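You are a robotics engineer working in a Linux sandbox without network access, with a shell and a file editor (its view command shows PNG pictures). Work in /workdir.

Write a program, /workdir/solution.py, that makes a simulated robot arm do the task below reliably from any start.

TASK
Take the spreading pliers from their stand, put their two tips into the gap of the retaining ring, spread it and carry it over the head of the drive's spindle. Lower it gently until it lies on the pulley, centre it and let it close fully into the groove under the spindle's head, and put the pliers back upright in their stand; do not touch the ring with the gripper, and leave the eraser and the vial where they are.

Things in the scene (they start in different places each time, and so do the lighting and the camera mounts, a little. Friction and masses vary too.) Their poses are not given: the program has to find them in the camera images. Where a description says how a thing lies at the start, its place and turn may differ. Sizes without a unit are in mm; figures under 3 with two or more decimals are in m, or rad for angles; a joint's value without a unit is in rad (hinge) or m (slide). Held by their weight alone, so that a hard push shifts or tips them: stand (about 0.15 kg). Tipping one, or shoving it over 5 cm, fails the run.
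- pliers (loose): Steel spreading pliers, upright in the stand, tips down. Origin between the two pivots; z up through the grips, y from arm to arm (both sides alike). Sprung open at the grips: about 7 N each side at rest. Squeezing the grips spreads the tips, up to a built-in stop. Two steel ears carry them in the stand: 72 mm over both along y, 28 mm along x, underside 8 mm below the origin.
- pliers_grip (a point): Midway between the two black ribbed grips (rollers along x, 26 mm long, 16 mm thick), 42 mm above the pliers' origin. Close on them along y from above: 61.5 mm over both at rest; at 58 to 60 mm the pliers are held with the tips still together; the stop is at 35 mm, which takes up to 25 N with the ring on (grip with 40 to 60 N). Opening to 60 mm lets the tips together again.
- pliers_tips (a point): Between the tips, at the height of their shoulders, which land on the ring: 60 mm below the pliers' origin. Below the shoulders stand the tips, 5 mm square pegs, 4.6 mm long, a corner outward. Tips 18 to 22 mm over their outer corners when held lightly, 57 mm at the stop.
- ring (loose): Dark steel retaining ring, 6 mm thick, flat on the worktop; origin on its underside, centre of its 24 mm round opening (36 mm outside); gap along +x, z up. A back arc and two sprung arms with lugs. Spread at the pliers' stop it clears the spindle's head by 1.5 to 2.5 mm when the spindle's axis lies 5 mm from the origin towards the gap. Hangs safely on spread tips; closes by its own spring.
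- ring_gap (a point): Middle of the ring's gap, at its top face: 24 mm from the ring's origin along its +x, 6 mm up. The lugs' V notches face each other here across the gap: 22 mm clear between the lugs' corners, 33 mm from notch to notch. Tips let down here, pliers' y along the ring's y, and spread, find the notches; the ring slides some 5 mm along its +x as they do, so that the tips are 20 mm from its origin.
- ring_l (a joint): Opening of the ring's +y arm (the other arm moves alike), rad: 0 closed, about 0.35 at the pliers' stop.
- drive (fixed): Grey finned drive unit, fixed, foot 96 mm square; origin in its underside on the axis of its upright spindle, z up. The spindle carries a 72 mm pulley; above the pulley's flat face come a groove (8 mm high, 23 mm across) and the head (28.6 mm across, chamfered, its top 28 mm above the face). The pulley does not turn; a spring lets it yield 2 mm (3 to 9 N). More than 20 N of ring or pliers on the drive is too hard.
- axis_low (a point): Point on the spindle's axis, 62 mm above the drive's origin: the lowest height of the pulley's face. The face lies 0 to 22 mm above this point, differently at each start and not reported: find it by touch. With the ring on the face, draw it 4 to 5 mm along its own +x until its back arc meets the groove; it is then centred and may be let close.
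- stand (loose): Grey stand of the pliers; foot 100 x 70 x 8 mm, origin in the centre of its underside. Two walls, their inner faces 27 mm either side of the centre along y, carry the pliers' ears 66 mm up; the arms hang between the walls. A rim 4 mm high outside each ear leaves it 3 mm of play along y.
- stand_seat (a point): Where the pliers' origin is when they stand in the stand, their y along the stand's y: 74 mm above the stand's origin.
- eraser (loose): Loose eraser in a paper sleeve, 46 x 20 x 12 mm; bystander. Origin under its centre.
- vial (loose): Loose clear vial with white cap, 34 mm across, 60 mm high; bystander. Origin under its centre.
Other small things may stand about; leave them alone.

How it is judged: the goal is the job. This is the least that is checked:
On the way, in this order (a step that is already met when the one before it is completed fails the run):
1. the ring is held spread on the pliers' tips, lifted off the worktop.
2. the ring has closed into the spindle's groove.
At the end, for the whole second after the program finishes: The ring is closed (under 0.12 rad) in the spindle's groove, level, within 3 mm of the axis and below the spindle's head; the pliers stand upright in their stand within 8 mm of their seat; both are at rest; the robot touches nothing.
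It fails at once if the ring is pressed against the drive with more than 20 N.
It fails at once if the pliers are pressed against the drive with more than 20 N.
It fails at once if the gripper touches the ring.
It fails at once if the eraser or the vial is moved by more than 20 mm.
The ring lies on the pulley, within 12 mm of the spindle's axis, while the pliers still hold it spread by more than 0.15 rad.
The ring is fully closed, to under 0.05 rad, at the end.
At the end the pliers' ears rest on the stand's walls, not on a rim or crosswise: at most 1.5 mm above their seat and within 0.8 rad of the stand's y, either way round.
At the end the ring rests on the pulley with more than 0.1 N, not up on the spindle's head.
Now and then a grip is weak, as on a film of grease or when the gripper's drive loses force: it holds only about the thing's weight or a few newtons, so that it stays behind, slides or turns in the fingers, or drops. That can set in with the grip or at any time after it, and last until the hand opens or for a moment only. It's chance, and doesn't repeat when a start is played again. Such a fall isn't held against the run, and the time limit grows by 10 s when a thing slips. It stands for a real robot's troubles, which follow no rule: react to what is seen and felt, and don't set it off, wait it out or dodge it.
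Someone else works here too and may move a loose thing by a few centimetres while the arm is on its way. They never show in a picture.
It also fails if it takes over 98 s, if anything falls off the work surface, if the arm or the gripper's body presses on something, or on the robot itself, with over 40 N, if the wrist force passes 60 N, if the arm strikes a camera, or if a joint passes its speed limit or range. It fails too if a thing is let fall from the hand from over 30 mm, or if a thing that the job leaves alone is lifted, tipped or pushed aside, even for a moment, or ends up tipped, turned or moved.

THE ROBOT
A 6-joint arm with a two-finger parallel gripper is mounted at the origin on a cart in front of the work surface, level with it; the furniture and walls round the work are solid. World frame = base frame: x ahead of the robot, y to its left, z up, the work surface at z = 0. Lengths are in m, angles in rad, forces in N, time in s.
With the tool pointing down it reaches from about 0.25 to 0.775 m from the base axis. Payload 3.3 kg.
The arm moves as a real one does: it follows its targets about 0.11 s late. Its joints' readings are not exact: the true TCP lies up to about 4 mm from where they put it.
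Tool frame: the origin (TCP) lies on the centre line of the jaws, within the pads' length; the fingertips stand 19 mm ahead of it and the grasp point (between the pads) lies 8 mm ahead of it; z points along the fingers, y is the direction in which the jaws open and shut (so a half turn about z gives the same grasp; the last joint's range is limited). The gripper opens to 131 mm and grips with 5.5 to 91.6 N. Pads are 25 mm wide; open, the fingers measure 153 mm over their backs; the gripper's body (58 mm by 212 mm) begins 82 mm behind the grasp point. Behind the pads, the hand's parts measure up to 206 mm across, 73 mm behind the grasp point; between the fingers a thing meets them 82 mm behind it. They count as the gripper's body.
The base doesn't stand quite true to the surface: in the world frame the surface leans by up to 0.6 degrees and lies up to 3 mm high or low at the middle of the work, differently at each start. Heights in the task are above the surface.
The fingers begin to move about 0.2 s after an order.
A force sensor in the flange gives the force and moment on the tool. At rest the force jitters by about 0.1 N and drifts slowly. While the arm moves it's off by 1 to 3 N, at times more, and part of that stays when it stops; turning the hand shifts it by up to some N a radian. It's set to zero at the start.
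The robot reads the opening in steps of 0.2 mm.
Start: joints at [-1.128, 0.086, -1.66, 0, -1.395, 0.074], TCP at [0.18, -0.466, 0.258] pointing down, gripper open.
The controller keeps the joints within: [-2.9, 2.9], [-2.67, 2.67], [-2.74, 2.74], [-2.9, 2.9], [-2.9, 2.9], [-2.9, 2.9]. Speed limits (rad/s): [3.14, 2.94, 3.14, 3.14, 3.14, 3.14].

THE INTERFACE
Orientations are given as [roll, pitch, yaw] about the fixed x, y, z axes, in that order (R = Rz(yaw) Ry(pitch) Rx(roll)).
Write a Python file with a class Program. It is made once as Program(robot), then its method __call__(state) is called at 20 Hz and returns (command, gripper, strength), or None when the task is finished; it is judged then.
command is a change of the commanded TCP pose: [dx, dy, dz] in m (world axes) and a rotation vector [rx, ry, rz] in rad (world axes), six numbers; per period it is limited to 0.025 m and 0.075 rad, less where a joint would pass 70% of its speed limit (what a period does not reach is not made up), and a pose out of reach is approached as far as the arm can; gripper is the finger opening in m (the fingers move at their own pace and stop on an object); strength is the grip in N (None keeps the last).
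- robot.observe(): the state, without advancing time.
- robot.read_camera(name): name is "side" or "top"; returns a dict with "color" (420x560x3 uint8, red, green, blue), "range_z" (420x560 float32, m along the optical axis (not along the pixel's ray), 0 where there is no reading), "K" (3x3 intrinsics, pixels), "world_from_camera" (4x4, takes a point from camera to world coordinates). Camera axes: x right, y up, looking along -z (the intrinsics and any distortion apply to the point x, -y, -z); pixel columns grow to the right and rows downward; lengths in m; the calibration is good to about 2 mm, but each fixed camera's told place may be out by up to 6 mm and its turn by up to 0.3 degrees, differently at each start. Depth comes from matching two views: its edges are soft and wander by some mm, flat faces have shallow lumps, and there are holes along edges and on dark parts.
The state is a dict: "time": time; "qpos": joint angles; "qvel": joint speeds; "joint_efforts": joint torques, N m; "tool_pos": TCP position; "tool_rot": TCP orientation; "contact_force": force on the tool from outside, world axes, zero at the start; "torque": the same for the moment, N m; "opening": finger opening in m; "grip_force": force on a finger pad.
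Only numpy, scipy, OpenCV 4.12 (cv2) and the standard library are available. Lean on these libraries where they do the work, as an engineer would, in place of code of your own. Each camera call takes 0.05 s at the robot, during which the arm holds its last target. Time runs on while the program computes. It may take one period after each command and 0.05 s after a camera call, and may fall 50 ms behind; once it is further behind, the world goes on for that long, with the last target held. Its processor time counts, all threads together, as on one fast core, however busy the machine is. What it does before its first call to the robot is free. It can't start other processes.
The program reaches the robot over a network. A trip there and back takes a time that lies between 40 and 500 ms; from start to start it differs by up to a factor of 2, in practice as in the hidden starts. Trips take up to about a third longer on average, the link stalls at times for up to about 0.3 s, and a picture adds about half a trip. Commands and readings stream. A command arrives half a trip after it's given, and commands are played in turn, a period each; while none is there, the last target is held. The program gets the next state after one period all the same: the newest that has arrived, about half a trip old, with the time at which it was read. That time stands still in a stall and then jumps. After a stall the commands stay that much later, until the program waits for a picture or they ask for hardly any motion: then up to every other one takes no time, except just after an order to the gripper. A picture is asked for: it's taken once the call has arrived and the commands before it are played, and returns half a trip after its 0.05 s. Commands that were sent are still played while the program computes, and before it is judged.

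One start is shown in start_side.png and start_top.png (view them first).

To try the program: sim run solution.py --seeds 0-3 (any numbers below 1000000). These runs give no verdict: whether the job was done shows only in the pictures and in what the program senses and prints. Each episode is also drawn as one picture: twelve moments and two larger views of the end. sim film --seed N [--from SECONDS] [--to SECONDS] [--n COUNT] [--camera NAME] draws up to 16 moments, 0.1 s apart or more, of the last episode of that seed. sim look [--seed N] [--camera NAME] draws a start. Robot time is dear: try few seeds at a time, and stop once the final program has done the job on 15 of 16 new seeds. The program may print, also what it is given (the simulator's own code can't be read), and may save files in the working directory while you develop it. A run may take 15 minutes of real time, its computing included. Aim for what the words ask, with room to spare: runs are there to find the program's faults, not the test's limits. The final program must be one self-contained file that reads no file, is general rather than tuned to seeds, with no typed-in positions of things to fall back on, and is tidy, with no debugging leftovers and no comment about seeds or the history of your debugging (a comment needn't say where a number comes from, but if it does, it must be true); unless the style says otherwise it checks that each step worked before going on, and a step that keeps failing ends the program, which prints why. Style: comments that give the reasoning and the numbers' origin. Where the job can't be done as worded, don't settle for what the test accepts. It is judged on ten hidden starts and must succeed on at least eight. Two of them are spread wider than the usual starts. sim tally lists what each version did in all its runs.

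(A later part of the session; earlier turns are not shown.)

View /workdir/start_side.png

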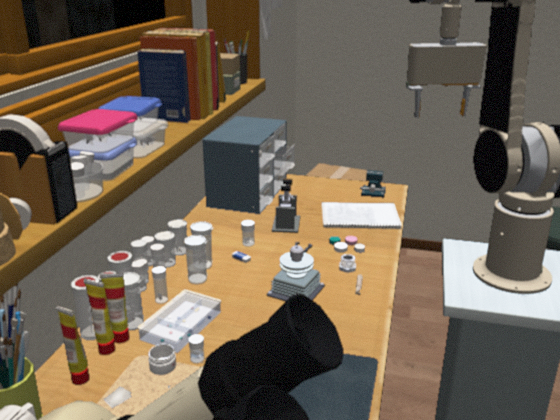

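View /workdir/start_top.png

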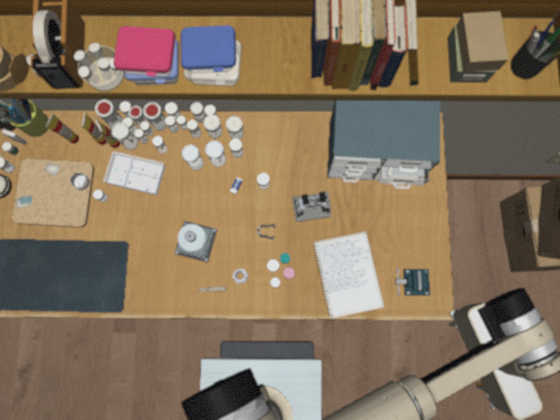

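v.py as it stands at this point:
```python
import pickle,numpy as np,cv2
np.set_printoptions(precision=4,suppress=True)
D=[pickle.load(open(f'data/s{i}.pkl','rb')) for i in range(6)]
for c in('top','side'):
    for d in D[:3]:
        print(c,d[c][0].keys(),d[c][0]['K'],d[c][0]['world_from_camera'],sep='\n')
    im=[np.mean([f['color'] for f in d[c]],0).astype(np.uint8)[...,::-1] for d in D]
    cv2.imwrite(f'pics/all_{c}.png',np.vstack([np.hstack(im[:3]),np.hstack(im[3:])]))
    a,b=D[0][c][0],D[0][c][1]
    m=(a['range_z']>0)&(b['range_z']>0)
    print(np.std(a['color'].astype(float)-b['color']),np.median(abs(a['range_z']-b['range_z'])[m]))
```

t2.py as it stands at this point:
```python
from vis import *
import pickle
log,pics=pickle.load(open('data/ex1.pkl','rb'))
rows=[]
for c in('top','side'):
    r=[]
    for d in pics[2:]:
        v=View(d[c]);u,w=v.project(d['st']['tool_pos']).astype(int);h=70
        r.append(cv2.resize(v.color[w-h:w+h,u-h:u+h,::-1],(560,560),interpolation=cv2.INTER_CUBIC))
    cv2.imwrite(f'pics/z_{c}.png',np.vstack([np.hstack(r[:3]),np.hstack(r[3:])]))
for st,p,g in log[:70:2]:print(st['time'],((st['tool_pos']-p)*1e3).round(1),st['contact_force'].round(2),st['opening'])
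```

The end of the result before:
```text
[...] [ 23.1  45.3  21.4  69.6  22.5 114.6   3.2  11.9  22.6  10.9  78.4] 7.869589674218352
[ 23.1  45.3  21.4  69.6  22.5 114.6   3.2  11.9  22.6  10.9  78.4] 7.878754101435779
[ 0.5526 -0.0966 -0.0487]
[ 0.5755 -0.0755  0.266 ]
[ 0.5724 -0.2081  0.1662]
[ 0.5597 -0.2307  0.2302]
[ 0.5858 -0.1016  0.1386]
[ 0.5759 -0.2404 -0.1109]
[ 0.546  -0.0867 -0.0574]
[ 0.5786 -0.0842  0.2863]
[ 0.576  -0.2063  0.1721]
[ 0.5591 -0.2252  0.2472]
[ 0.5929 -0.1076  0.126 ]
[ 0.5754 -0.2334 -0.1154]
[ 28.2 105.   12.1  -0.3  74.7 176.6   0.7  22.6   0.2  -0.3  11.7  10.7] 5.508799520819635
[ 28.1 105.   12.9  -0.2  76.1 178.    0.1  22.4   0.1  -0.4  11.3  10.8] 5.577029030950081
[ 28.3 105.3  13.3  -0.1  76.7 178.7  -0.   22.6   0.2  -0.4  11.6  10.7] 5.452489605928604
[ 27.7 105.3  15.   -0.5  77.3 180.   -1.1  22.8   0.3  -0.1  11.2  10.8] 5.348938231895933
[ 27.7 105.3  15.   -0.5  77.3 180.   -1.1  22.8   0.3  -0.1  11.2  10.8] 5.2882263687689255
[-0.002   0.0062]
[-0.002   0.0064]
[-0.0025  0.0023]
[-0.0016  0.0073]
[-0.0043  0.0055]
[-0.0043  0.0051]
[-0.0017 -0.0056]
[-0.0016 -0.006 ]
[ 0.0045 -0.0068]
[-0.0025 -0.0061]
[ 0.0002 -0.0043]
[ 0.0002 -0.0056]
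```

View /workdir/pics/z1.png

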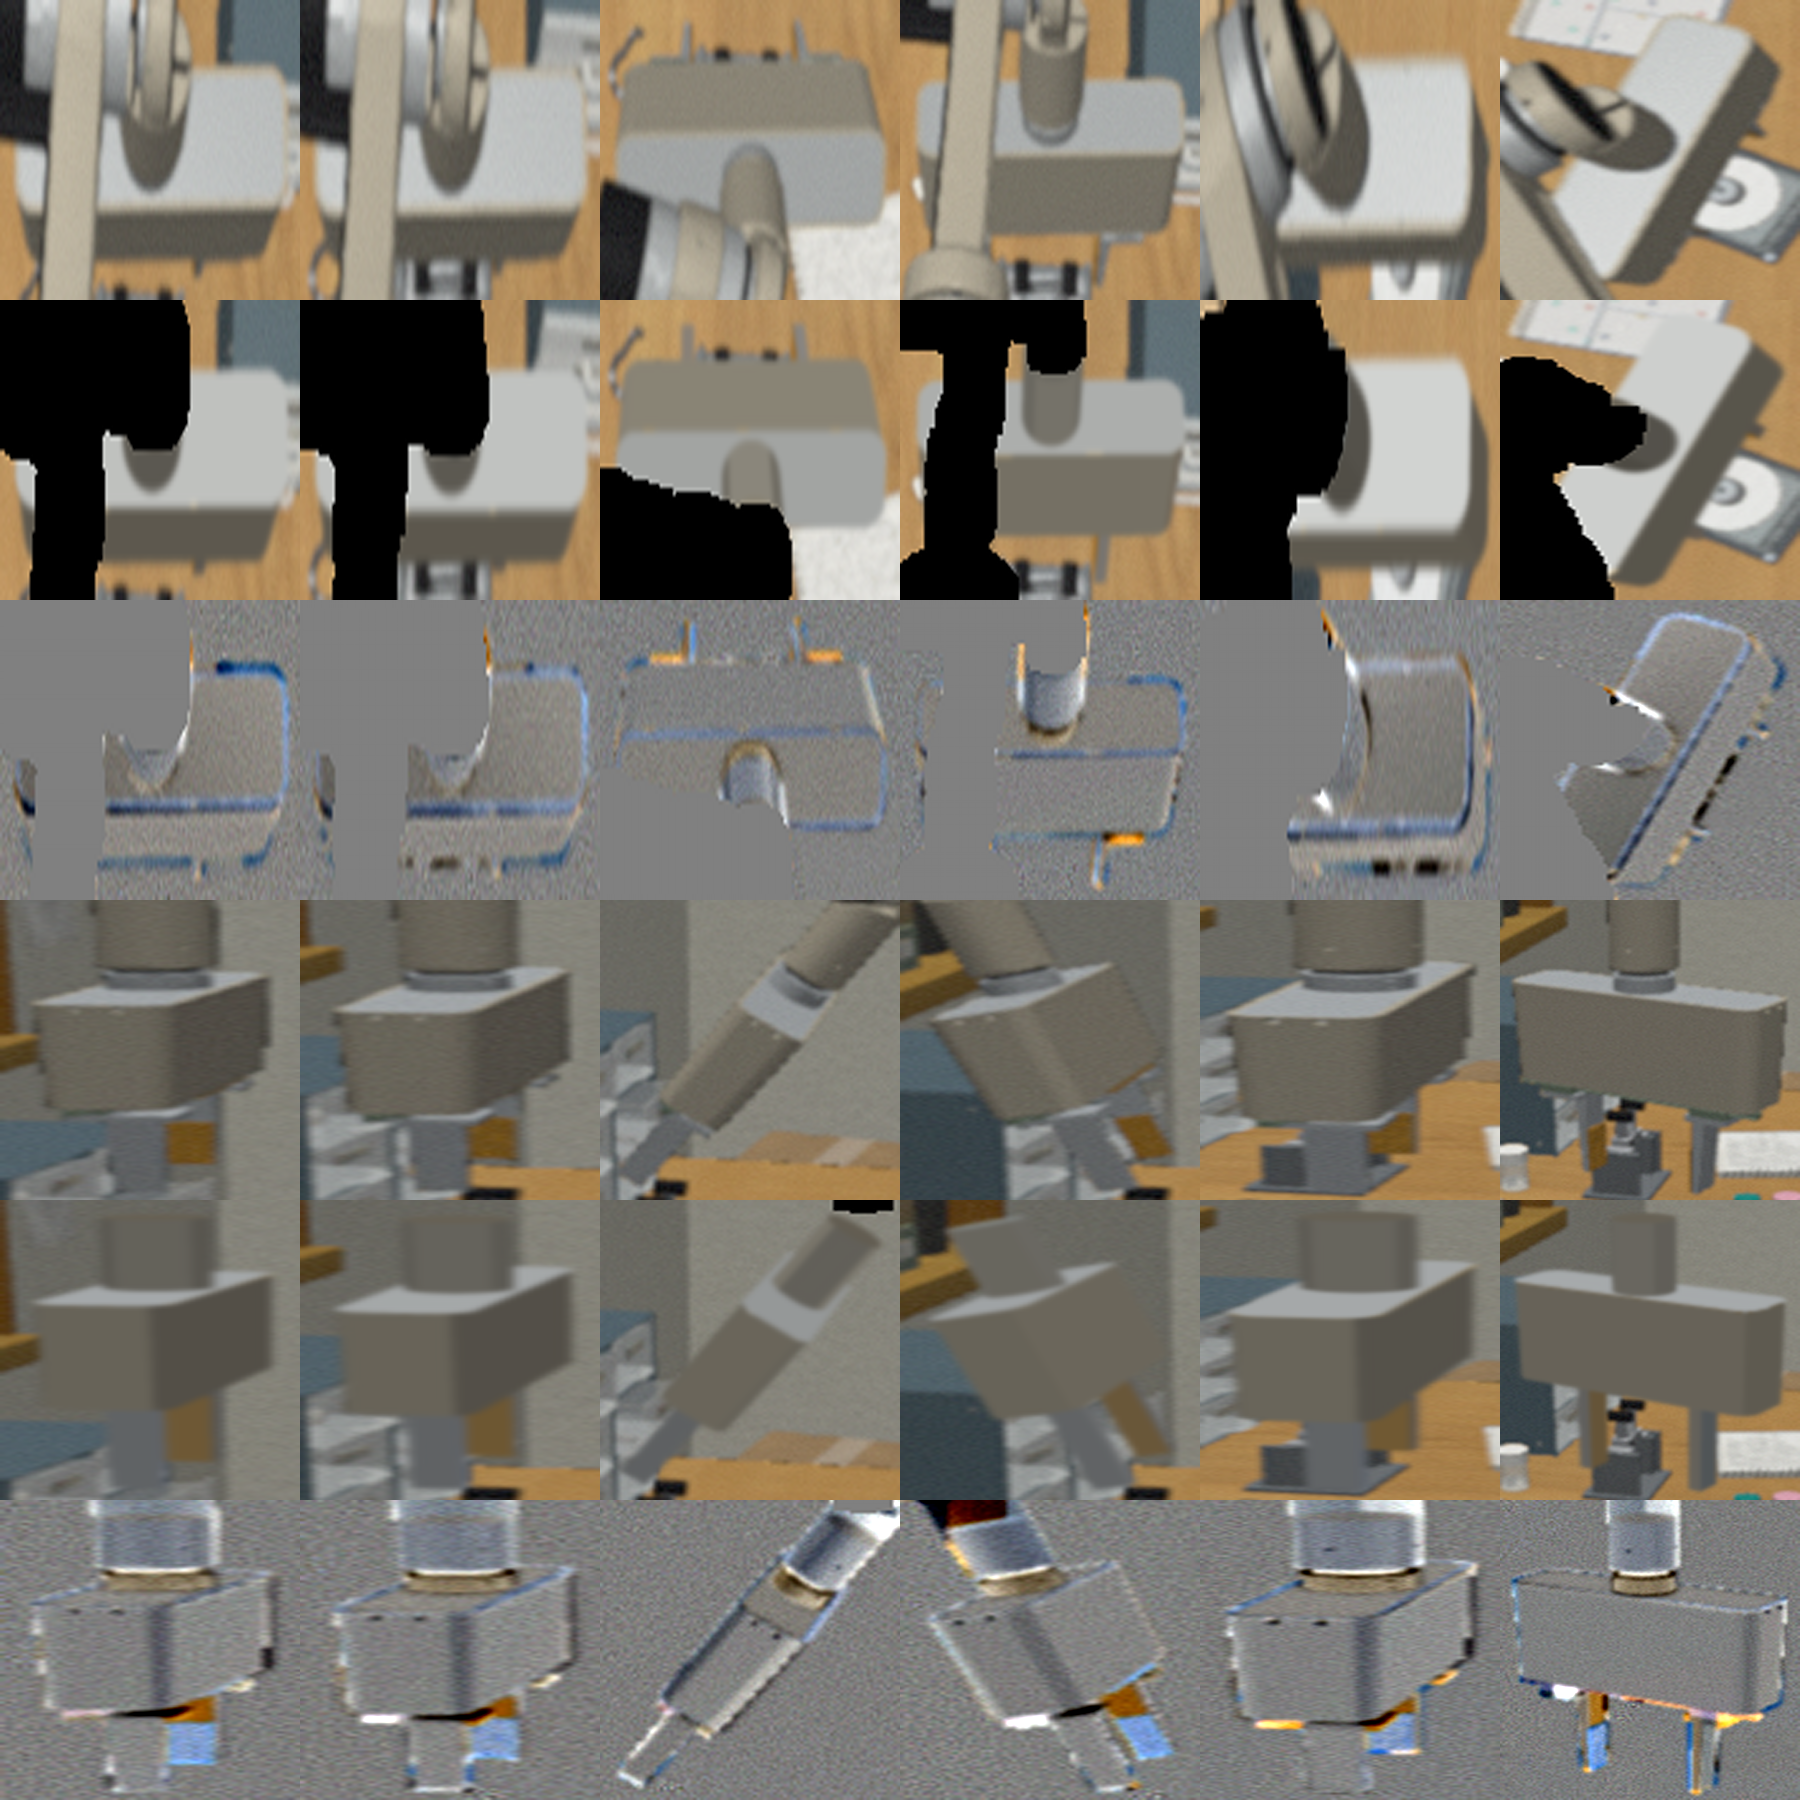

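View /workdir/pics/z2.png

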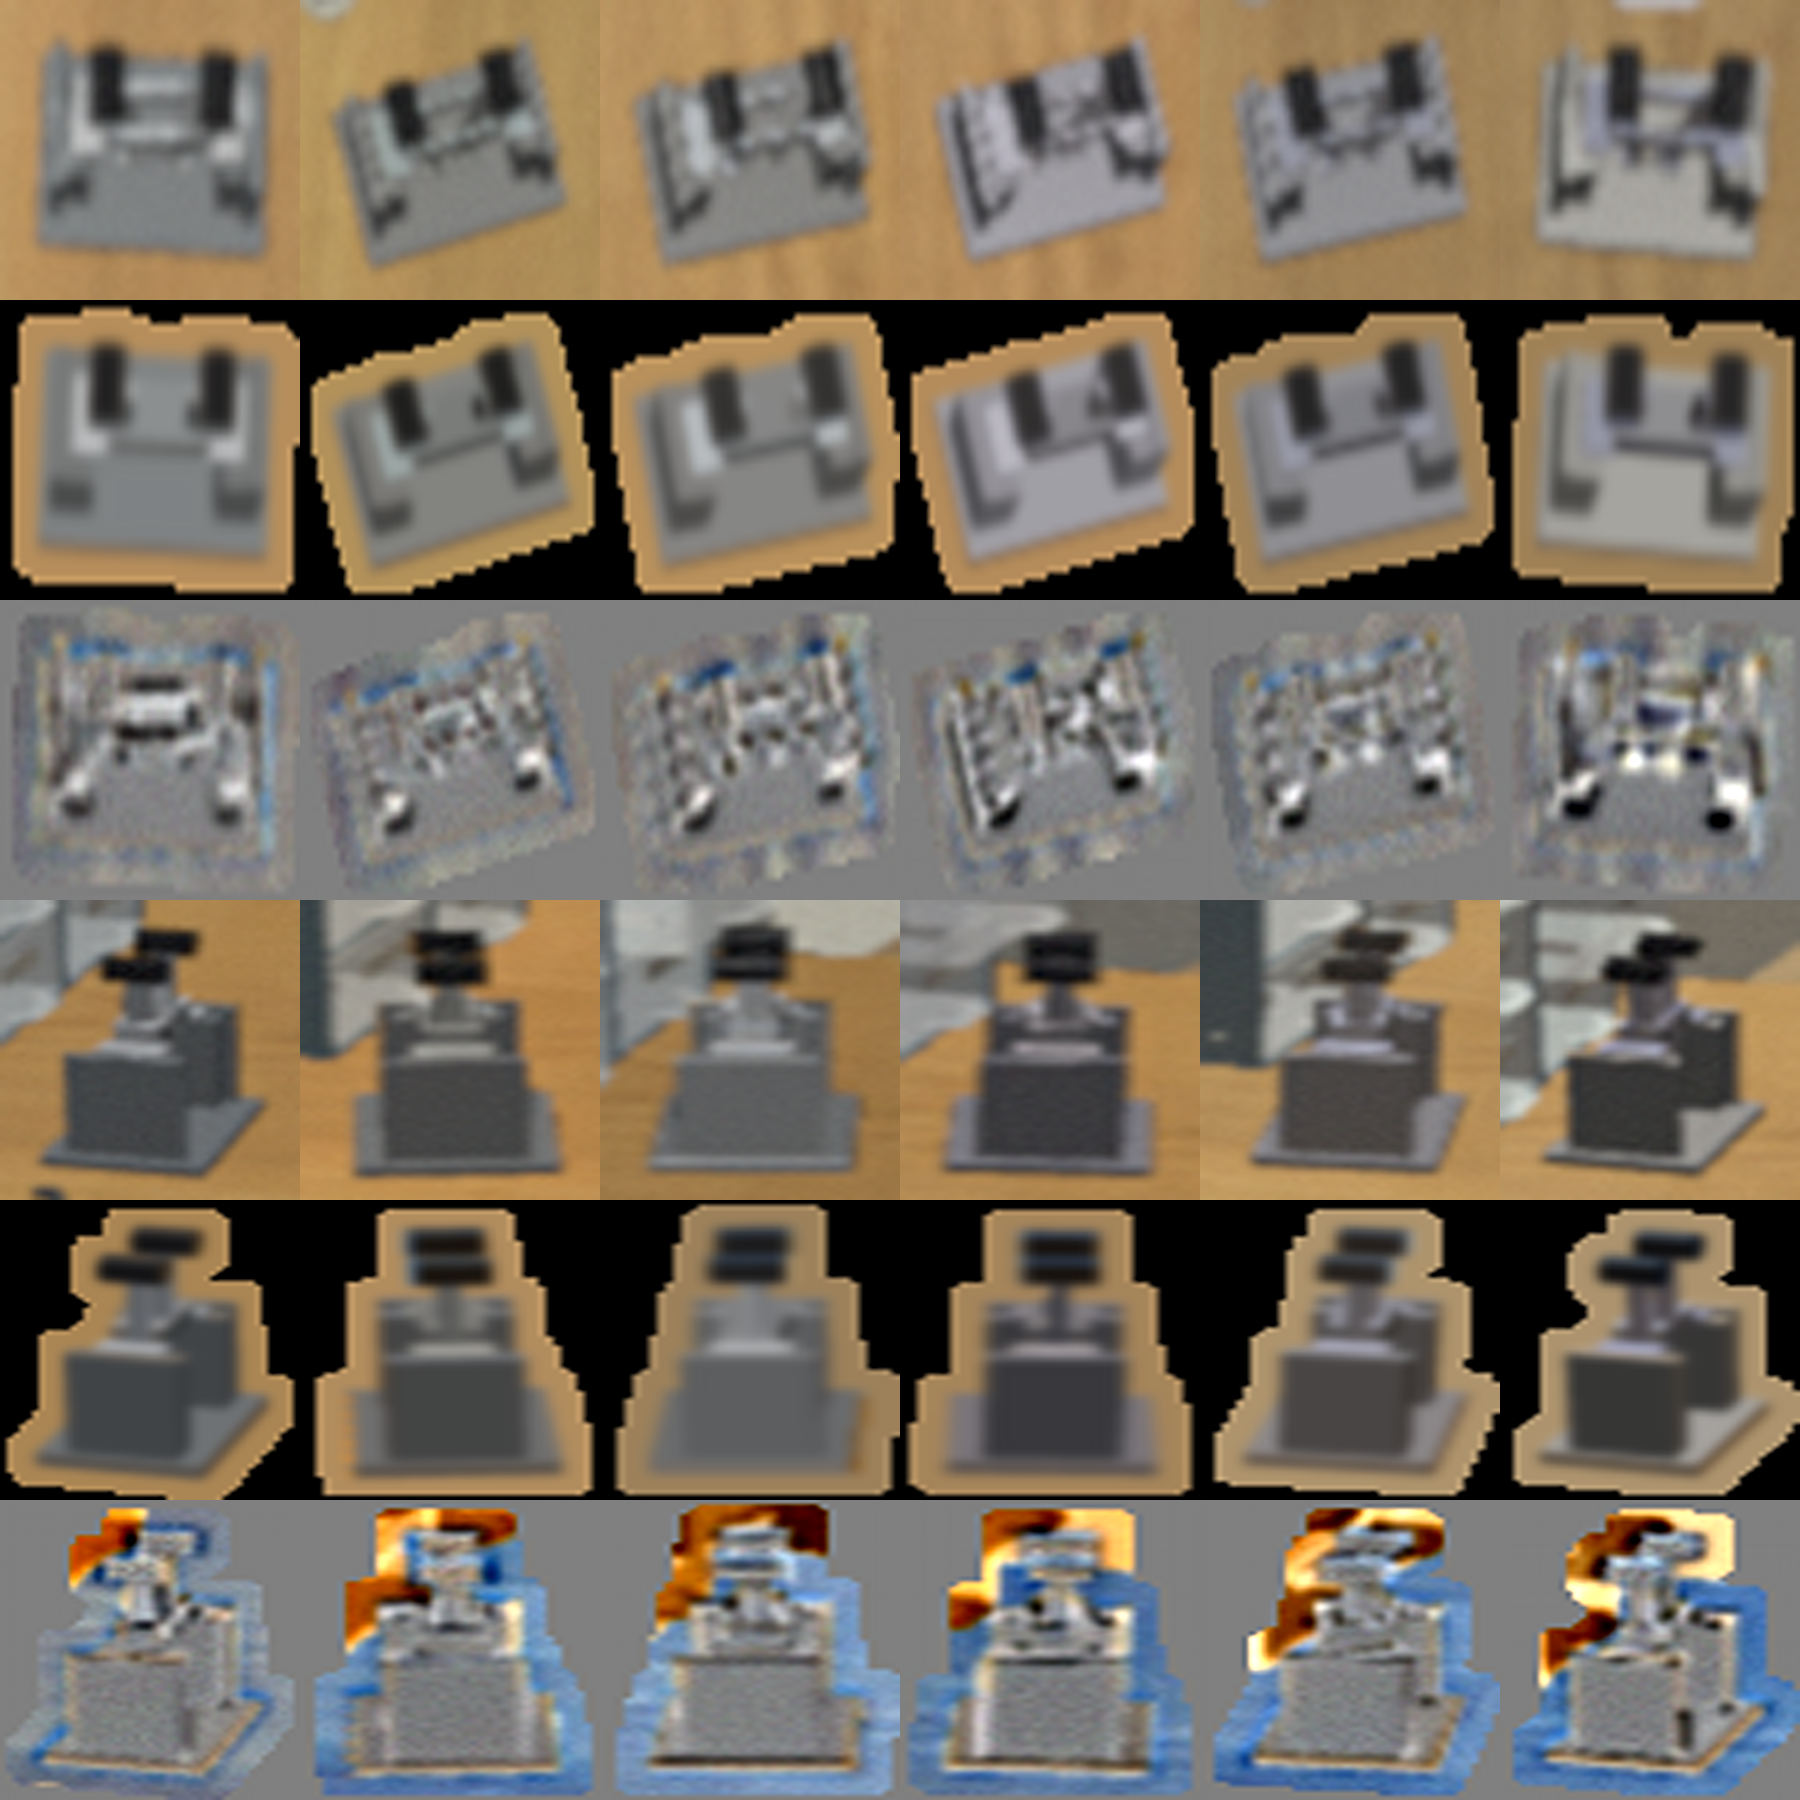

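```bash
cd /workdir; cat > p1.py <<'E'
"""Fit a retaining ring on a drive's spindle with spreading pliers.

The ring clears the spindle's head by about 2 mm, while the cameras' told poses and the
arm's readings are each out by more than that. So the program
  * measures things by fitting drawn models to the colour pictures (depth is too lumpy
    for more than finding them roughly),
  * measures its own hand and the pliers in the same way just above each target, and
    adjusts both cameras to agree with all that has been seen,
  * and finds the last millimetres by touch.

Shapes are written in mm, everything else in m, rad, N and s. A size is from the task
unless its comment says that it was measured in pictures. The "hand" frame is the tool
frame turned half round its x, so that its z points up like that of every other thing.
"""
from collections import deque, namedtuple

import cv2
import numpy as np
from scipy.optimize import least_squares
from scipy.spatial.transform import Rotation

cv2.setNumThreads(1)  # all threads' time is charged, so more of them gain nothing

MM = 1e-3
PERIOD = 0.05
CAMERAS = ("top", "side")
UP = np.array([0.0, 0.0, 1.0])
SIDES = (1, -1)

SEAT_HEIGHT = 74 * MM      # pliers' origin above the stand's
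GRIP_HEIGHT = 42 * MM      # grips above the pliers' origin
TIP_DEPTH = 60 * MM        # tips' shoulders below the pliers' origin
RING_THICKNESS = 6 * MM
GAP_OFFSET = 24 * MM       # ring's origin to the middle of its gap
HELD_OFFSET = 20 * MM      # ring's origin to the spread tips
AXIS_OFFSET = 5 * MM       # ring's origin to the spindle's axis while passing the head
FACE_RANGE = (62 * MM, 84 * MM)
HEAD_HEIGHT = 28 * MM      # top of the spindle above the pulley's face


# ---------------------------------------------------------------- geometry

def pose(position=(0, 0, 0), yaw=0.0, rotation=None):
    c, s = np.cos(yaw), np.sin(yaw)
    T = np.eye(4)
    T[:3, :3] = [[c, -s, 0], [s, c, 0], [0, 0, 1]] if rotation is None else rotation
    T[:3, 3] = position
    return T


def turned(rotvec):
    return pose(rotation=Rotation.from_rotvec(rotvec).as_matrix())


def apply(T, points):
    return np.asarray(points) @ T[:3, :3].T + T[:3, 3]


def yaw_of(T):
    return np.arctan2(-T[0, 1], T[1, 1])


def wrap(angle, period=2 * np.pi):
    return (angle + period / 2) % period - period / 2


# ---------------------------------------------------------------- models

# A model is a list of convex prisms. They are painted level by level, far ones first.
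# Faces of one material that look along the same axis share a shade.
Prism = namedtuple("Prism", "level corners faces normals shades")
ALONG_X = pose(rotation=[[0, 0, 1], [1, 0, 0], [0, 1, 0]])  # for outlines given in (y, z)


def rect(x0, x1, y0, y1):
    (x0, x1), (y0, y1) = sorted((x0, x1)), sorted((y0, y1))
    return np.array([(x0, y0), (x1, y0), (x1, y1), (x0, y1)], float)


def circle(radius, x=0, y=0, n=12):
    a = (np.arange(n) + 0.5) * 2 * np.pi / n
    return np.c_[x + radius * np.cos(a), y + radius * np.sin(a)]


def bar(a, b, width):
    d = np.subtract(b, a)
    length = np.hypot(*d)
    return a + rect(0, length, -width / 2, width / 2) @ np.array([d, (-d[1], d[0])]) / length


def prism(level, material, outline, z0, z1, T=np.eye(4)):
    n = len(outline)
    corners = np.r_[np.c_[outline, np.full(n, z0)], np.c_[outline, np.full(n, z1)]] * MM
    edges = np.roll(outline, -1, 0) - outline
    normals = np.r_[np.c_[edges[:, 1], -edges[:, 0], np.zeros(n)], [-UP, UP]] @ T[:3, :3].T
    faces = [[i, (i + 1) % n, (i + 1) % n + n, i + n] for i in range(n)]
    faces += [list(range(n)), list(range(n, 2 * n))]
    return Prism(level, apply(T, corners), faces, normals, 3 * material + 1 + abs(normals).argmax(1))


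def corners_of(model):
    return np.vstack([part.corners for part in model])


def hand_model(opening):
    """Fingers, body and neck; the body's height and rounding and the neck are measured."""
    corner = circle(13, n=16)
    body = corner + np.sign(corner) * (28.3 - 13, 105.3 - 13)
    model = [prism(2, 0, body, 75, 177), prism(3, 1, circle(22.5, n=24), 177, 247)]
    pad = opening / MM / 2
    for s in SIDES:
        model += [prism(1, 2, rect(-12, 12, s * (pad + 2), s * (pad + 11)), -19, 75),
                  prism(1, 3, rect(-11, 11, s * pad, s * (pad + 2)), -19, 27)]
    return model


def ring_model(spread=0.0):
    """Back arc, two hinge pins and two hooked arms; pins and lugs are measured."""
    def arc(*degrees):
        return [15 * np.array([np.cos(a), np.sin(a)]) for a in np.radians(degrees)]

    back = arc(150, 170, 190, 210)
    model = [prism(0, 0, bar(a, b, 5), 0, 6) for a, b in zip(back, back[1:])]
    for s in SIDES:
        line = np.array(arc(150, 129, 108, 87, 66) + [(15, 17), (28.3, 19), (29.3, 12.5)]) * (1, s)
        pin = np.r_[line[0], 0] * MM
        hinge = pose(pin, s * spread) @ pose(-pin)
        model += [prism(0, 0, bar(a, b, 4.7), 0, 6, hinge) for a, b in zip(line, line[1:])]
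        model.append(prism(1, 1, circle(2.5, *line[0], n=8), 6, 7))
    return model


def stand_model():
    """Foot, walls and rims; the walls' length and the rims' thickness are measured."""
    model = [prism(0, 0, rect(-35, 35, -50, 50), 0, 8)]
    for s in SIDES:
        model += [prism(1, 1, rect(-21, 21, s * 27, s * 39), 8, 66),
                  prism(1, 1, rect(-24, 24, s * 39, s * 45), 8, 70)]
    return model


def pliers_model(opening=61.5 * MM, T=np.eye(4)):
    """Bridge, ears and two pivoted arms; bridge, pivots and arms are measured."""
    squeeze = (61.5 * MM - opening) / 2 / GRIP_HEIGHT
    model = [prism(2, 4, rect(-11, 11, -21.5, 21.5), -8, 4.5, T)]
    for s in SIDES:
        pivot = np.array([0, s * 12, 0]) * MM
        arm = T @ pose(pivot) @ turned((s * squeeze, 0, 0)) @ pose(-pivot) @ ALONG_X
        model += [prism(2, 5, rect(-14, 14, s * 21.5, s * 36), -8, -4, T),
                  prism(1, 6, bar((s * 5.5, -60), (s * 12, 0), 8), -4, 4, arm),
                  prism(3, 6, bar((s * 12, 4), (s * 22, 36), 8), -4, 4, arm),
                  prism(4, 7, circle(8, s * 22.75, 41), -13, 13, arm)]
    return model


def drive_model(face):
    """Foot, finned body, pulley and head; the body and the thicknesses are measured."""
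    z = face / MM
    return [prism(0, 0, rect(-48, 48, -48, 48), 0, 6),
            prism(1, 1, rect(-38, 38, -38, 38), 6, 46),
            prism(2, 2, circle(36, n=32), z - 10, z),
            prism(3, 3, circle(11.5, n=16), z, z + 8),
            prism(4, 3, circle(14.3, n=24), z + 8, z + 23),
            prism(5, 4, circle(10, n=16), z + 23, z + 28)]


# ---------------------------------------------------------------- pictures

class Camera:
    """A pinhole camera whose pose starts as told and is then adjusted."""

    def __init__(self, frame):
        K = np.asarray(frame["K"], float)
        self.focal = np.array([K[0, 0], -K[1, 1]])
        self.centre = K[:2, 2]
        self.told = self.T = np.asarray(frame["world_from_camera"], float)

    @property
    def eye(self):
        return self.T[:3, 3]

    def depth_of(self, points):
        return (self.eye - points) @ self.T[:3, 2]

    def project(self, points):
        local = (points - self.eye) @ self.T[:3, :3]
        return self.centre - self.focal * local[..., :2] / local[..., 2:]

    def unproject(self, pixels, depth):
        rays = np.c_[(pixels - self.centre) / self.focal, -np.ones(len(pixels))]
        return apply(self.T, rays * depth[:, None])


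class View:
    """The mean of some frames of one camera."""

    def __init__(self, camera, frames):
        self.camera = camera
        self.color = np.mean([f["color"] for f in frames], 0, dtype=np.float32)
        depth = np.array([f["range_z"] for f in frames])
        self.depth = depth.sum(0) / np.maximum((depth > 0).sum(0, dtype=np.float32), 1)

    def cloud(self):
        """World points over the part of the bench within reach, and their colours."""
        v, u = np.nonzero(self.depth)
        points = self.camera.unproject(np.c_[u, v], self.depth[v, u])
        keep = ((points[:, :2] > SEARCH_LOW) & (points[:, :2] < SEARCH_HIGH)).all(1)
        return points[keep], self.color[v[keep], u[keep]]


SEARCH_LOW, SEARCH_HIGH = np.array([0.25, -0.5]), np.array([0.775, 0.5])
SUPERSAMPLE = 6
BLUR = 0.9  # pixels; measured on the ring's edges


def grow(mask, pixels):
    return cv2.dilate(mask.astype(np.uint8), np.ones((2 * pixels + 1,) * 2, np.uint8)) > 0


class Patch:
    """The piece of a picture in which a model is expected, for fitting the model's pose.

    Lighting differs at each start, so no colour is assumed: for every trial pose the
    shades are solved by linear least squares. What lies behind the model is taken from an
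    earlier picture, or else to be of one colour. Pixels that show something well in
    front of the model are left out.
    """

    def __init__(self, view, model, T, backdrop=None, margin=4):
        self.camera = view.camera
        corners = apply(T, corners_of(model))
        pixels = self.camera.project(corners)
        limit = np.array(view.depth.shape[::-1])
        self.low = np.clip(pixels.min(0) - margin, 0, limit - 8).astype(int)
        high = np.clip(pixels.max(0) + margin + 2, self.low + 8, limit).astype(int)
        self.size = tuple(high - self.low)
        self.window = np.s_[self.low[1]:high[1], self.low[0]:high[0]]
        self.color = view.color[self.window]
        self.behind = np.ones_like(self.color) if backdrop is None else backdrop[self.window] / 128
        depth = view.depth[self.window]
        self.hidden = grow((depth > 0) & (depth < self.camera.depth_of(corners).min() - 0.03), 3)
        self.outline = self.silhouette(model, T)
        self.used = grow(self.outline, margin) & ~self.hidden

    @property
    def visible(self):
        """Share of the model that is in sight."""
        return (self.outline & self.used).sum() / max(self.outline.sum(), 1)

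    def draw(self, model, T):
        """How much of each pixel each shade covers."""
        canvas = np.zeros(np.multiply(self.size[::-1], SUPERSAMPLE), np.uint8)
        eye = apply(np.linalg.inv(T), self.camera.eye)
        shades = set()
        for part in sorted(model, key=lambda p: (p.level, -np.hypot(*(p.corners.mean(0) - eye)[:2]))):
            pixels = self.camera.project(apply(T, part.corners)) - self.low
            fixed = np.rint(((pixels + 0.5) * SUPERSAMPLE - 0.5) * 16).astype(np.int32)
            towards = eye - part.corners[[face[0] for face in part.faces]]
            for i in np.flatnonzero((towards * part.normals).sum(1) > 0):
                cv2.fillConvexPoly(canvas, fixed[part.faces[i]], int(part.shades[i]), cv2.LINE_8, 4)
                shades.add(int(part.shades[i]))
        layers = [cv2.resize(cv2.compare(canvas, shade, cv2.CMP_EQ), self.size, interpolation=cv2.INTER_AREA)
                  for shade in shades]
        return np.dstack([cv2.GaussianBlur(layer / np.float32(255), (7, 7), BLUR) for layer in layers])

    def silhouette(self, model, T):
        return self.draw(model, T).sum(2) > 0.3

    def misfit(self, model, T):
        cover = self.draw(model, T)[self.used].astype(float)
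        errors = []
        for seen, behind in zip(self.color[self.used].T, self.behind[self.used].T):
            A = np.c_[cover, (1 - cover.sum(1)) * behind]
            # The slight pull towards mid grey keeps shades that are out of sight solvable.
            shades = np.linalg.solve(A.T @ A + 0.01 * np.eye(A.shape[1]), A.T @ seen + 0.01 * 128)
            errors.append(A @ shades - seen)
        errors = np.array(errors)
        # Errors beyond 15 grey levels are details that the model lacks, and count for less.
        return (errors / (1 + (errors ** 2).mean(0) / 15 ** 2) ** 0.25).ravel()

    def fit(self, trial, steps):
        """The x near zero for which trial(x) = (model, pose) looks most like the picture.

        The drawing changes in jumps of a subpixel, so slopes are taken over whole `steps`,
        which should each move some edge by about a third of a pixel.
        """
        steps = np.asarray(steps)

        def errors(x):
            return self.misfit(*trial(x * steps))

        def slopes(x):
            return np.stack([errors(x + d) - errors(x - d) for d in np.eye(len(x))], 1) / 2

        result = least_squares(errors, np.zeros(len(steps)), slopes, x_scale=4.0,
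                               ftol=1e-3, xtol=1e-2, max_nfev=15)
        self.rms = np.sqrt(np.mean(result.fun ** 2))
        return result.x * steps


def best_match(image, cell, template, yaws, method):
    """Score and (x, y, yaw) of the best place for a square template in a map of the bench."""
    half = len(template) // 2
    best = (-np.inf, None)
    for yaw in yaws:
        turn = cv2.getRotationMatrix2D((half, half), np.degrees(yaw), 1)
        scores = cv2.matchTemplate(image, cv2.warpAffine(template, turn, template.shape), method)
        if method == cv2.TM_SQDIFF:
            scores = 1 - scores / (template ** 2).sum()
        _, score, _, (j, i) = cv2.minMaxLoc(scores)
        if score > best[0]:
            best = score, (*(SEARCH_LOW + cell * np.array([i + half, j + half])), yaw)
    return best


def plan_view(model, cell, reach):
    """The model's heights seen from straight above, softened; rows are x, columns y."""
    half = round(reach / cell)
    heights = np.zeros(((2 * half + 1) * 5,) * 2, np.float32)
    for part in sorted(model, key=lambda p: p.corners[:, 2].max()):
        cells = np.rint((part.corners[:, 1::-1] / cell + half) * 5 + 2).astype(np.int32)
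        cv2.fillConvexPoly(heights, cv2.convexHull(cells), float(part.corners[:, 2].max()))
    heights = cv2.resize(heights, None, fx=0.2, fy=0.2, interpolation=cv2.INTER_AREA)
    return cv2.GaussianBlur(heights, (0, 0), 1.1)


# ---------------------------------------------------------------- scene

class Trouble(Exception):
    """A step did not work; the message says why."""


class Mark:
    """A point seen by one or both cameras: on a thing of known height, or on the hand."""

    def __init__(self, position, pixels, height=None, yaw=0.0, views=None):
        self.position = self.first = np.array(position)
        self.pixels, self.height, self.yaw, self.views = pixels, height, yaw, views

    @property
    def pose(self):
        """Pose of the thing's origin, which lies on the bench under the mark."""
        return pose(self.position - self.height * UP, self.yaw)


class Scene:
    """The cameras, the bench and the marks seen so far, kept in agreement with each other."""

    def __init__(self, views):
        self.cameras = {name: view.camera for name, view in views.items()}
        self.backdrop = {name: view.color.copy() for name, view in views.items()}
        self.marks = []
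        self.calibration = np.zeros(15)
        # Each camera's idea of the bench is kept as four points fixed to that camera.
        spots = np.array([(x, y, 1) for x in (0.4, 0.65) for y in (-0.25, 0.25)])
        planes = {name: self.fit_bench(view) for name, view in views.items()}
        self.bench_points = {name: apply(np.linalg.inv(self.cameras[name].T), np.c_[spots[:, :2], spots @ plane])
                             for name, plane in planes.items()}
        self.planes = planes

    @staticmethod
    def fit_bench(view):
        points, colors = view.cloud()
        points = points[(abs(points[:, 2]) < 0.025) & (colors[:, 0] > 1.25 * colors[:, 2])][::5]  # bare wood
        A = np.c_[points[:, :2], np.ones(len(points))]
        keep = np.ones(len(points), bool)
        for _ in range(4):
            plane = np.linalg.lstsq(A[keep], points[keep, 2], rcond=None)[0]
            keep = abs(A @ plane - points[:, 2]) < 6 * MM
        return plane

    def on_bench(self, x, y, yaw=0.0, camera="top"):
        return pose((x, y, self.planes[camera] @ (x, y, 1)), yaw)

    def adjust(self):
        """Bundle adjustment of both cameras, the bench and all marks.

        The spreads of the first two, and of the hand's reading, are a little over half
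        the task's bounds. A fit is trusted to 0.2 pixel, the bench's depth to 2 mm.
        """
        spread = np.r_[np.tile([4 * MM] * 3 + [0.003] * 3, 2), 0.006, 0.006, 2 * MM]

        def errors(x):
            value = x[:15] * spread
            plane = value[12:] - (0, 0, 0.5 * value[12])  # its height is bounded at mid reach
            self.planes = dict.fromkeys(CAMERAS, plane)
            out = [x[:15]]
            for name, change in zip(CAMERAS, value[:12].reshape(2, 6)):
                camera = self.cameras[name]
                camera.T = camera.told @ pose(change[:3]) @ turned(change[3:])
                points = apply(camera.T, self.bench_points[name])
                out.append((points[:, 2] - points[:, :2] @ plane[:2] - plane[2]) / (2 * MM))
            for mark, shift in zip(self.marks, x[15:].reshape(-1, 3)):
                p = mark.position = mark.first + shift * MM
                out += [(self.cameras[name].project(p) - pixel) / 0.2 for name, pixel in mark.pixels.items()]
                if mark.height is None:
                    out.append(shift / 2.5)
                else:
                    out.append([(p[2] - plane @ (p[0], p[1], 1) - mark.height) / (0.5 * MM)])
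            return np.concatenate(out)

        start = np.concatenate([self.calibration] + [(m.position - m.first) / MM for m in self.marks])
        x = least_squares(errors, start, x_scale=20.0, max_nfev=3).x  # the problem is nearly linear
        errors(x)
        self.calibration = x[:15]

    def height_map(self, view, cell):
        points, _ = view.cloud()
        heights = points[:, 2] - np.c_[points[:, :2], np.ones(len(points))] @ self.planes["top"]
        grid = np.zeros(np.rint((SEARCH_HIGH - SEARCH_LOW) / cell).astype(int) + 1, np.float32)
        np.maximum.at(grid, tuple(np.rint((points[:, :2] - SEARCH_LOW) / cell).astype(int).T), heights)
        return grid

    def color_map(self, view, cell, height):
        """The picture as seen from straight above, true for things at the given height."""
        x, y = np.mgrid[SEARCH_LOW[0]:SEARCH_HIGH[0]:cell, SEARCH_LOW[1]:SEARCH_HIGH[1]:cell]
        a, b, c = self.planes["top"]
        pixels = view.camera.project(np.dstack([x, y, a * x + b * y + c + height]))
        return cv2.remap(view.color, pixels.astype(np.float32), None, cv2.INTER_LINEAR)

    def search_by_shape(self, view, model, symmetry):
        cell = 4 * MM  # wider than a pixel, so that the map has no gaps
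        return best_match(self.height_map(view, cell), cell, plan_view(model, cell, 0.064),
                          np.arange(0, symmetry, np.pi / 16), cv2.TM_SQDIFF)

    def refine(self, views, name, model, guess):
        """(x, y, yaw) of a thing on the bench as one camera sees it, or None if it's hidden."""
        place = np.array(guess)
        for margin in (6, 3):
            patch = Patch(views[name], model, self.on_bench(*place, name), margin=margin)
            if patch.visible < 0.7:
                return None
            place = place + patch.fit(lambda x: (model, self.on_bench(*(place + x), name)), (MM, MM, 0.025))
        return place

    def add_thing(self, views, model, height, guess):
        """Mark a thing at the height of its most telling edges, in each camera that sees it."""
        top = self.refine(views, "top", model, guess)
        if top is None:
            raise Trouble("the top camera's view is blocked")
        position = apply(self.on_bench(*top), height * UP)
        pixels = {"top": self.cameras["top"].project(position)}
        side = self.refine(views, "side", model, top)
        # Beyond what the cameras' errors can explain, the side fit has caught something else.
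        if side is not None and np.hypot(*(side - top)[:2]) < 0.03 and abs(side[2] - top[2]) < 0.1:
            pixels["side"] = self.cameras["side"].project(apply(self.on_bench(*side, "side"), height * UP))
        self.marks.append(Mark(position, pixels, height, top[2], views))
        return self.marks[-1]

    def find_ring(self, views):
        cell = 2 * MM
        red = self.color_map(views["top"], cell, RING_THICKNESS / 2)[..., 0]  # where steel and wood differ most
        score, guess = best_match(255 - red, cell, plan_view(ring_model(), cell, 0.036) / RING_THICKNESS,
                                  np.arange(36) * np.pi / 18, cv2.TM_CCOEFF_NORMED)
        if score < 0.55:
            raise Trouble("the ring is not to be seen on the bench")
        return self.add_thing(views, ring_model(), RING_THICKNESS / 2, guess)

    def find_stand(self, views, model):
        score, guess = self.search_by_shape(views["top"], model, np.pi)
        if score < 0.6:
            raise Trouble("the stand is not to be seen")
        return self.add_thing(views, model, SEAT_HEIGHT, guess)

    def find_drive(self, views):
        """The mark lies on the spindle's axis, in the pulley's face."""
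        score, guess = self.search_by_shape(views["top"], drive_model(np.mean(FACE_RANGE)), np.pi / 2)
        if score < 0.6:
            raise Trouble("the drive is not to be seen")
        points, _ = views["top"].cloud()
        radius = np.hypot(*(points[:, :2] - guess[:2]).T)
        face = np.median(points[(radius > 19 * MM) & (radius < 29 * MM), 2]) - self.on_bench(*guess)[2, 3]
        face = np.clip(face, *FACE_RANGE)
        return self.add_thing(views, drive_model(face), face, guess)

    def find_hand(self, views, hand, opening):
        """How far the hand really is from where the joints put it."""
        model = hand_model(opening)
        middle = apply(hand, 0.14 * UP)  # of the body, whose edges carry the fit
        pixels = {}
        for name, view in views.items():
            across = view.camera.T[:3, :2]
            patch = Patch(view, model, hand, self.backdrop[name], margin=8)
            if patch.visible > 0.25:
                shift = patch.fit(lambda x: (model, pose(across @ x) @ hand), (MM, MM))
                pixels[name] = view.camera.project(middle + across @ shift)
        mark = Mark(middle, pixels)
        self.marks.append(mark)
        self.adjust()
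        return mark.position - middle
E
cat > t5.py <<'E'
import p1,pickle,time
from p1 import *
np.set_printoptions(precision=4,suppress=True,linewidth=160)
bm=p1.best_match
def b(*a):
    r=bm(*a);print('  match',round(r[0],2),np.array(r[1]));return r
p1.best_match=b
for i in range(6):
    d=pickle.load(open(f'data/s{i}.pkl','rb'));t=time.process_time()
    V={c:View(Camera(d[c][0]),d[c][:2]) for c in CAMERAS};S=Scene(V)
    M=[S.find_stand(V,stand_model()+pliers_model(T=pose(SEAT_HEIGHT*UP)))];S.adjust();M+=[S.find_ring(V),S.find_drive(V)];S.adjust()
    print(i,time.process_time()-t,S.calibration.round(1))
    for m in M:print(m.position,round(m.yaw,3),round(m.height,4),{c:(S.cameras[c].project(m.position)-p).round(2) for c,p in m.pixels.items()})
    if i==0:
        for d in pickle.load(open('data/ex1.pkl','rb'))[1][1:]:
            T=pose(d['st']['tool_pos'],rotation=Rotation.from_euler('xyz',d['st']['tool_rot']).as_matrix()@np.diag([1,-1,-1]));t=time.process_time()
            e=S.find_hand({c:View(S.cameras[c],d[c][:1]) for c in CAMERAS},T,.09);m=S.marks[-1]
            print('hand',e*1e3,M[0].position-e,time.process_time()-t,{c:(S.cameras[c].project(m.position)-p).round(2) for c,p in m.pixels.items()})
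E
export OMP_NUM_THREADS=1 OPENBLAS_NUM_THREADS=1; python3 t5.py
```

```text
  match 0.79 [ 0.554 -0.096  0.   ]
  match 0.93 [0.57   0.026  5.4105]
  match 0.93 [0.454  0.264  1.1781]
0 1.918163469 [-0.8 -0.5 -0.2 -0.5  0.5  0.2 -0.2  0.4 -0.8  0.5  0.2 -0.1 -0.2  0.8  0.1]
[ 0.5488 -0.0914  0.0738] -0.049 0.074 {'top': array([ 0.  , -0.01]), 'side': array([0.01, 0.01])}
[0.5691 0.0269 0.0032] 5.33 0.003 {'top': array([-0.02,  0.03]), 'side': array([-0.02, -0.06])}
[0.4525 0.2643 0.0802] 1.081 0.0786 {'top': array([0., 0.])}
hand [0.7362 2.445  1.3393] [ 0.5465 -0.0983  0.0719] 0.6163184679999998 {'top': array([0.04, 0.04]), 'side': array([-0.04,  0.01])}
hand [0.4298 1.48   1.0347] [ 0.5465 -0.0984  0.0718] 0.425001983 {'top': array([0.04, 0.06]), 'side': array([-0.06,  0.  ])}
hand [-4.1784  1.4808 -0.1771] [ 0.553  -0.099   0.0732] 0.6901846329999999 {'top': array([0.06, 0.21]), 'side': array([-0.29, -0.04])}
hand [ 1.3274 -1.4156 -0.9243] [ 0.5471 -0.0956  0.0741] 0.3444245860000006 {'top': array([-0.02,  0.07]), 'side': array([-0.05, -0.04])}
hand [2.5909 0.7906 1.0483] [ 0.5452 -0.098   0.072 ] 0.6426646869999999 {'top': array([0.02, 0.08]), 'side': array([-0.04, -0.01])}
hand [-0.5025  2.0219  2.499 ] [ 0.5484 -0.0997  0.0702] 0.539248508 {'top': array([0.04, 0.04]), 'side': array([-0.04,  0.02])}
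hand [-0.1348  1.7728  1.656 ] [ 0.5481 -0.0998  0.0708] 0.7673187290000003 {'top': array([0.03, 0.  ]), 'side': array([-0.01,  0.01])}
  match 0.81 [ 0.578  -0.072   0.1963]
  match 0.97 [0.526  0.136  3.4907]
  match 0.94 [0.534  0.26   0.3927]
1 1.411408400000001 [ 0.3  0.2  0.2  0.3 -0.7  0.1  0.  -0.1  0.3 -0.5 -0.  -0.2 -0.6 -0.  -0.1]
[ 0.5772 -0.0797  0.0736] 0.264 0.074 {'top': array([ 0.01, -0.01]), 'side': array([0.01, 0.04])}
[0.5253 0.1368 0.0027] 3.524 0.003 {'top': array([-0.,  0.])}
[0.5359 0.2585 0.0687] 0.447 0.0692 {'top': array([-0.01,  0.01]), 'side': array([-0.01, -0.01])}
  match 0.79 [ 0.574  -0.208   0.1963]
  match 0.95 [0.438  0.112  1.3963]
  match 0.93 [0.55   0.208  1.1781]
2 2.022411332000001 [-0.1 -0.  -0.6 -0.  -0.2  0.5  0.1  0.9  0.3  1.1 -0.6  0.2  0.6  1.1 -0.1]
[ 0.5729 -0.2084  0.0727] 0.166 0.074 {'top': array([ 0.01, -0.04]), 'side': array([0.04, 0.05])}
[0.4375 0.1122 0.0031] 1.47 0.003 {'top': array([-0.03, -0.02]), 'side': array([ 0.02, -0.05])}
[0.5495 0.209  0.077 ] 1.156 0.0757 {'top': array([0.02, 0.06]), 'side': array([-0.05,  0.01])}
  match 0.76 [ 0.562  -0.228   0.1963]
  match 0.92 [0.554  0.002  4.1888]
  match 0.97 [0.43   0.124  0.1963]
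3 1.479140717 [-0.5 -0.1 -0.3  0.1  0.4 -0.4  0.1 -0.2 -0.6 -0.5  0.1  0.6  0.7 -0.2  0.4]
[ 0.5596 -0.2272  0.0754] 0.231 0.074 {'top': array([0.04, 0.11]), 'side': array([-0.12,  0.04])}
[0.5556 0.0027 0.0038] 4.118 0.003 {'top': array([-0.07, -0.18]), 'side': array([ 0.17, -0.04])}
[0.4314 0.1226 0.0624] 0.084 0.062 {'top': array([0.01, 0.06]), 'side': array([-0.05, -0.  ])}
  match 0.82 [ 0.586 -0.104  0.   ]
  match 0.96 [0.528  0.134  0.5236]
  match 0.96 [0.454  0.276  1.1781]
4 1.130732879 [ 0.4  0.6  1.1  0.7 -0.3 -0.   0.2 -0.2  0.4 -0.2 -0.2 -0.1 -0.5 -0.1 -0.6]
[ 0.59   -0.1045  0.0727] 0.136 0.074 {'top': array([ 0.01, -0.01]), 'side': array([0.  , 0.03])}
[0.5291 0.1338 0.0016] 0.563 0.003 {'top': array([-0., -0.])}
[0.4566 0.2767 0.0738] 1.146 0.0751 {'top': array([-0., -0.])}
  match 0.54 [0.534  0.184  0.7854]
Traceback (most recent call last):
  File "/workdir/t5.py", line 11, in <module>
    M=[S.find_stand(V,stand_model()+pliers_model(T=pose(SEAT_HEIGHT*UP)))];S.adjust();M+=[S.find_ring(V),S.find_drive(V)];S.adjust()
       ~~~~~~~~~~~~^^^^^^^^^^^^^^^^^^^^^^^^^^^^^^^^^^^^^^^^^^^^^^^^^^^^^^
  File "/workdir/p1.py", line 462, in find_stand
    raise Trouble("the stand is not to be seen")
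p1.Trouble: the stand is not to be seen
```

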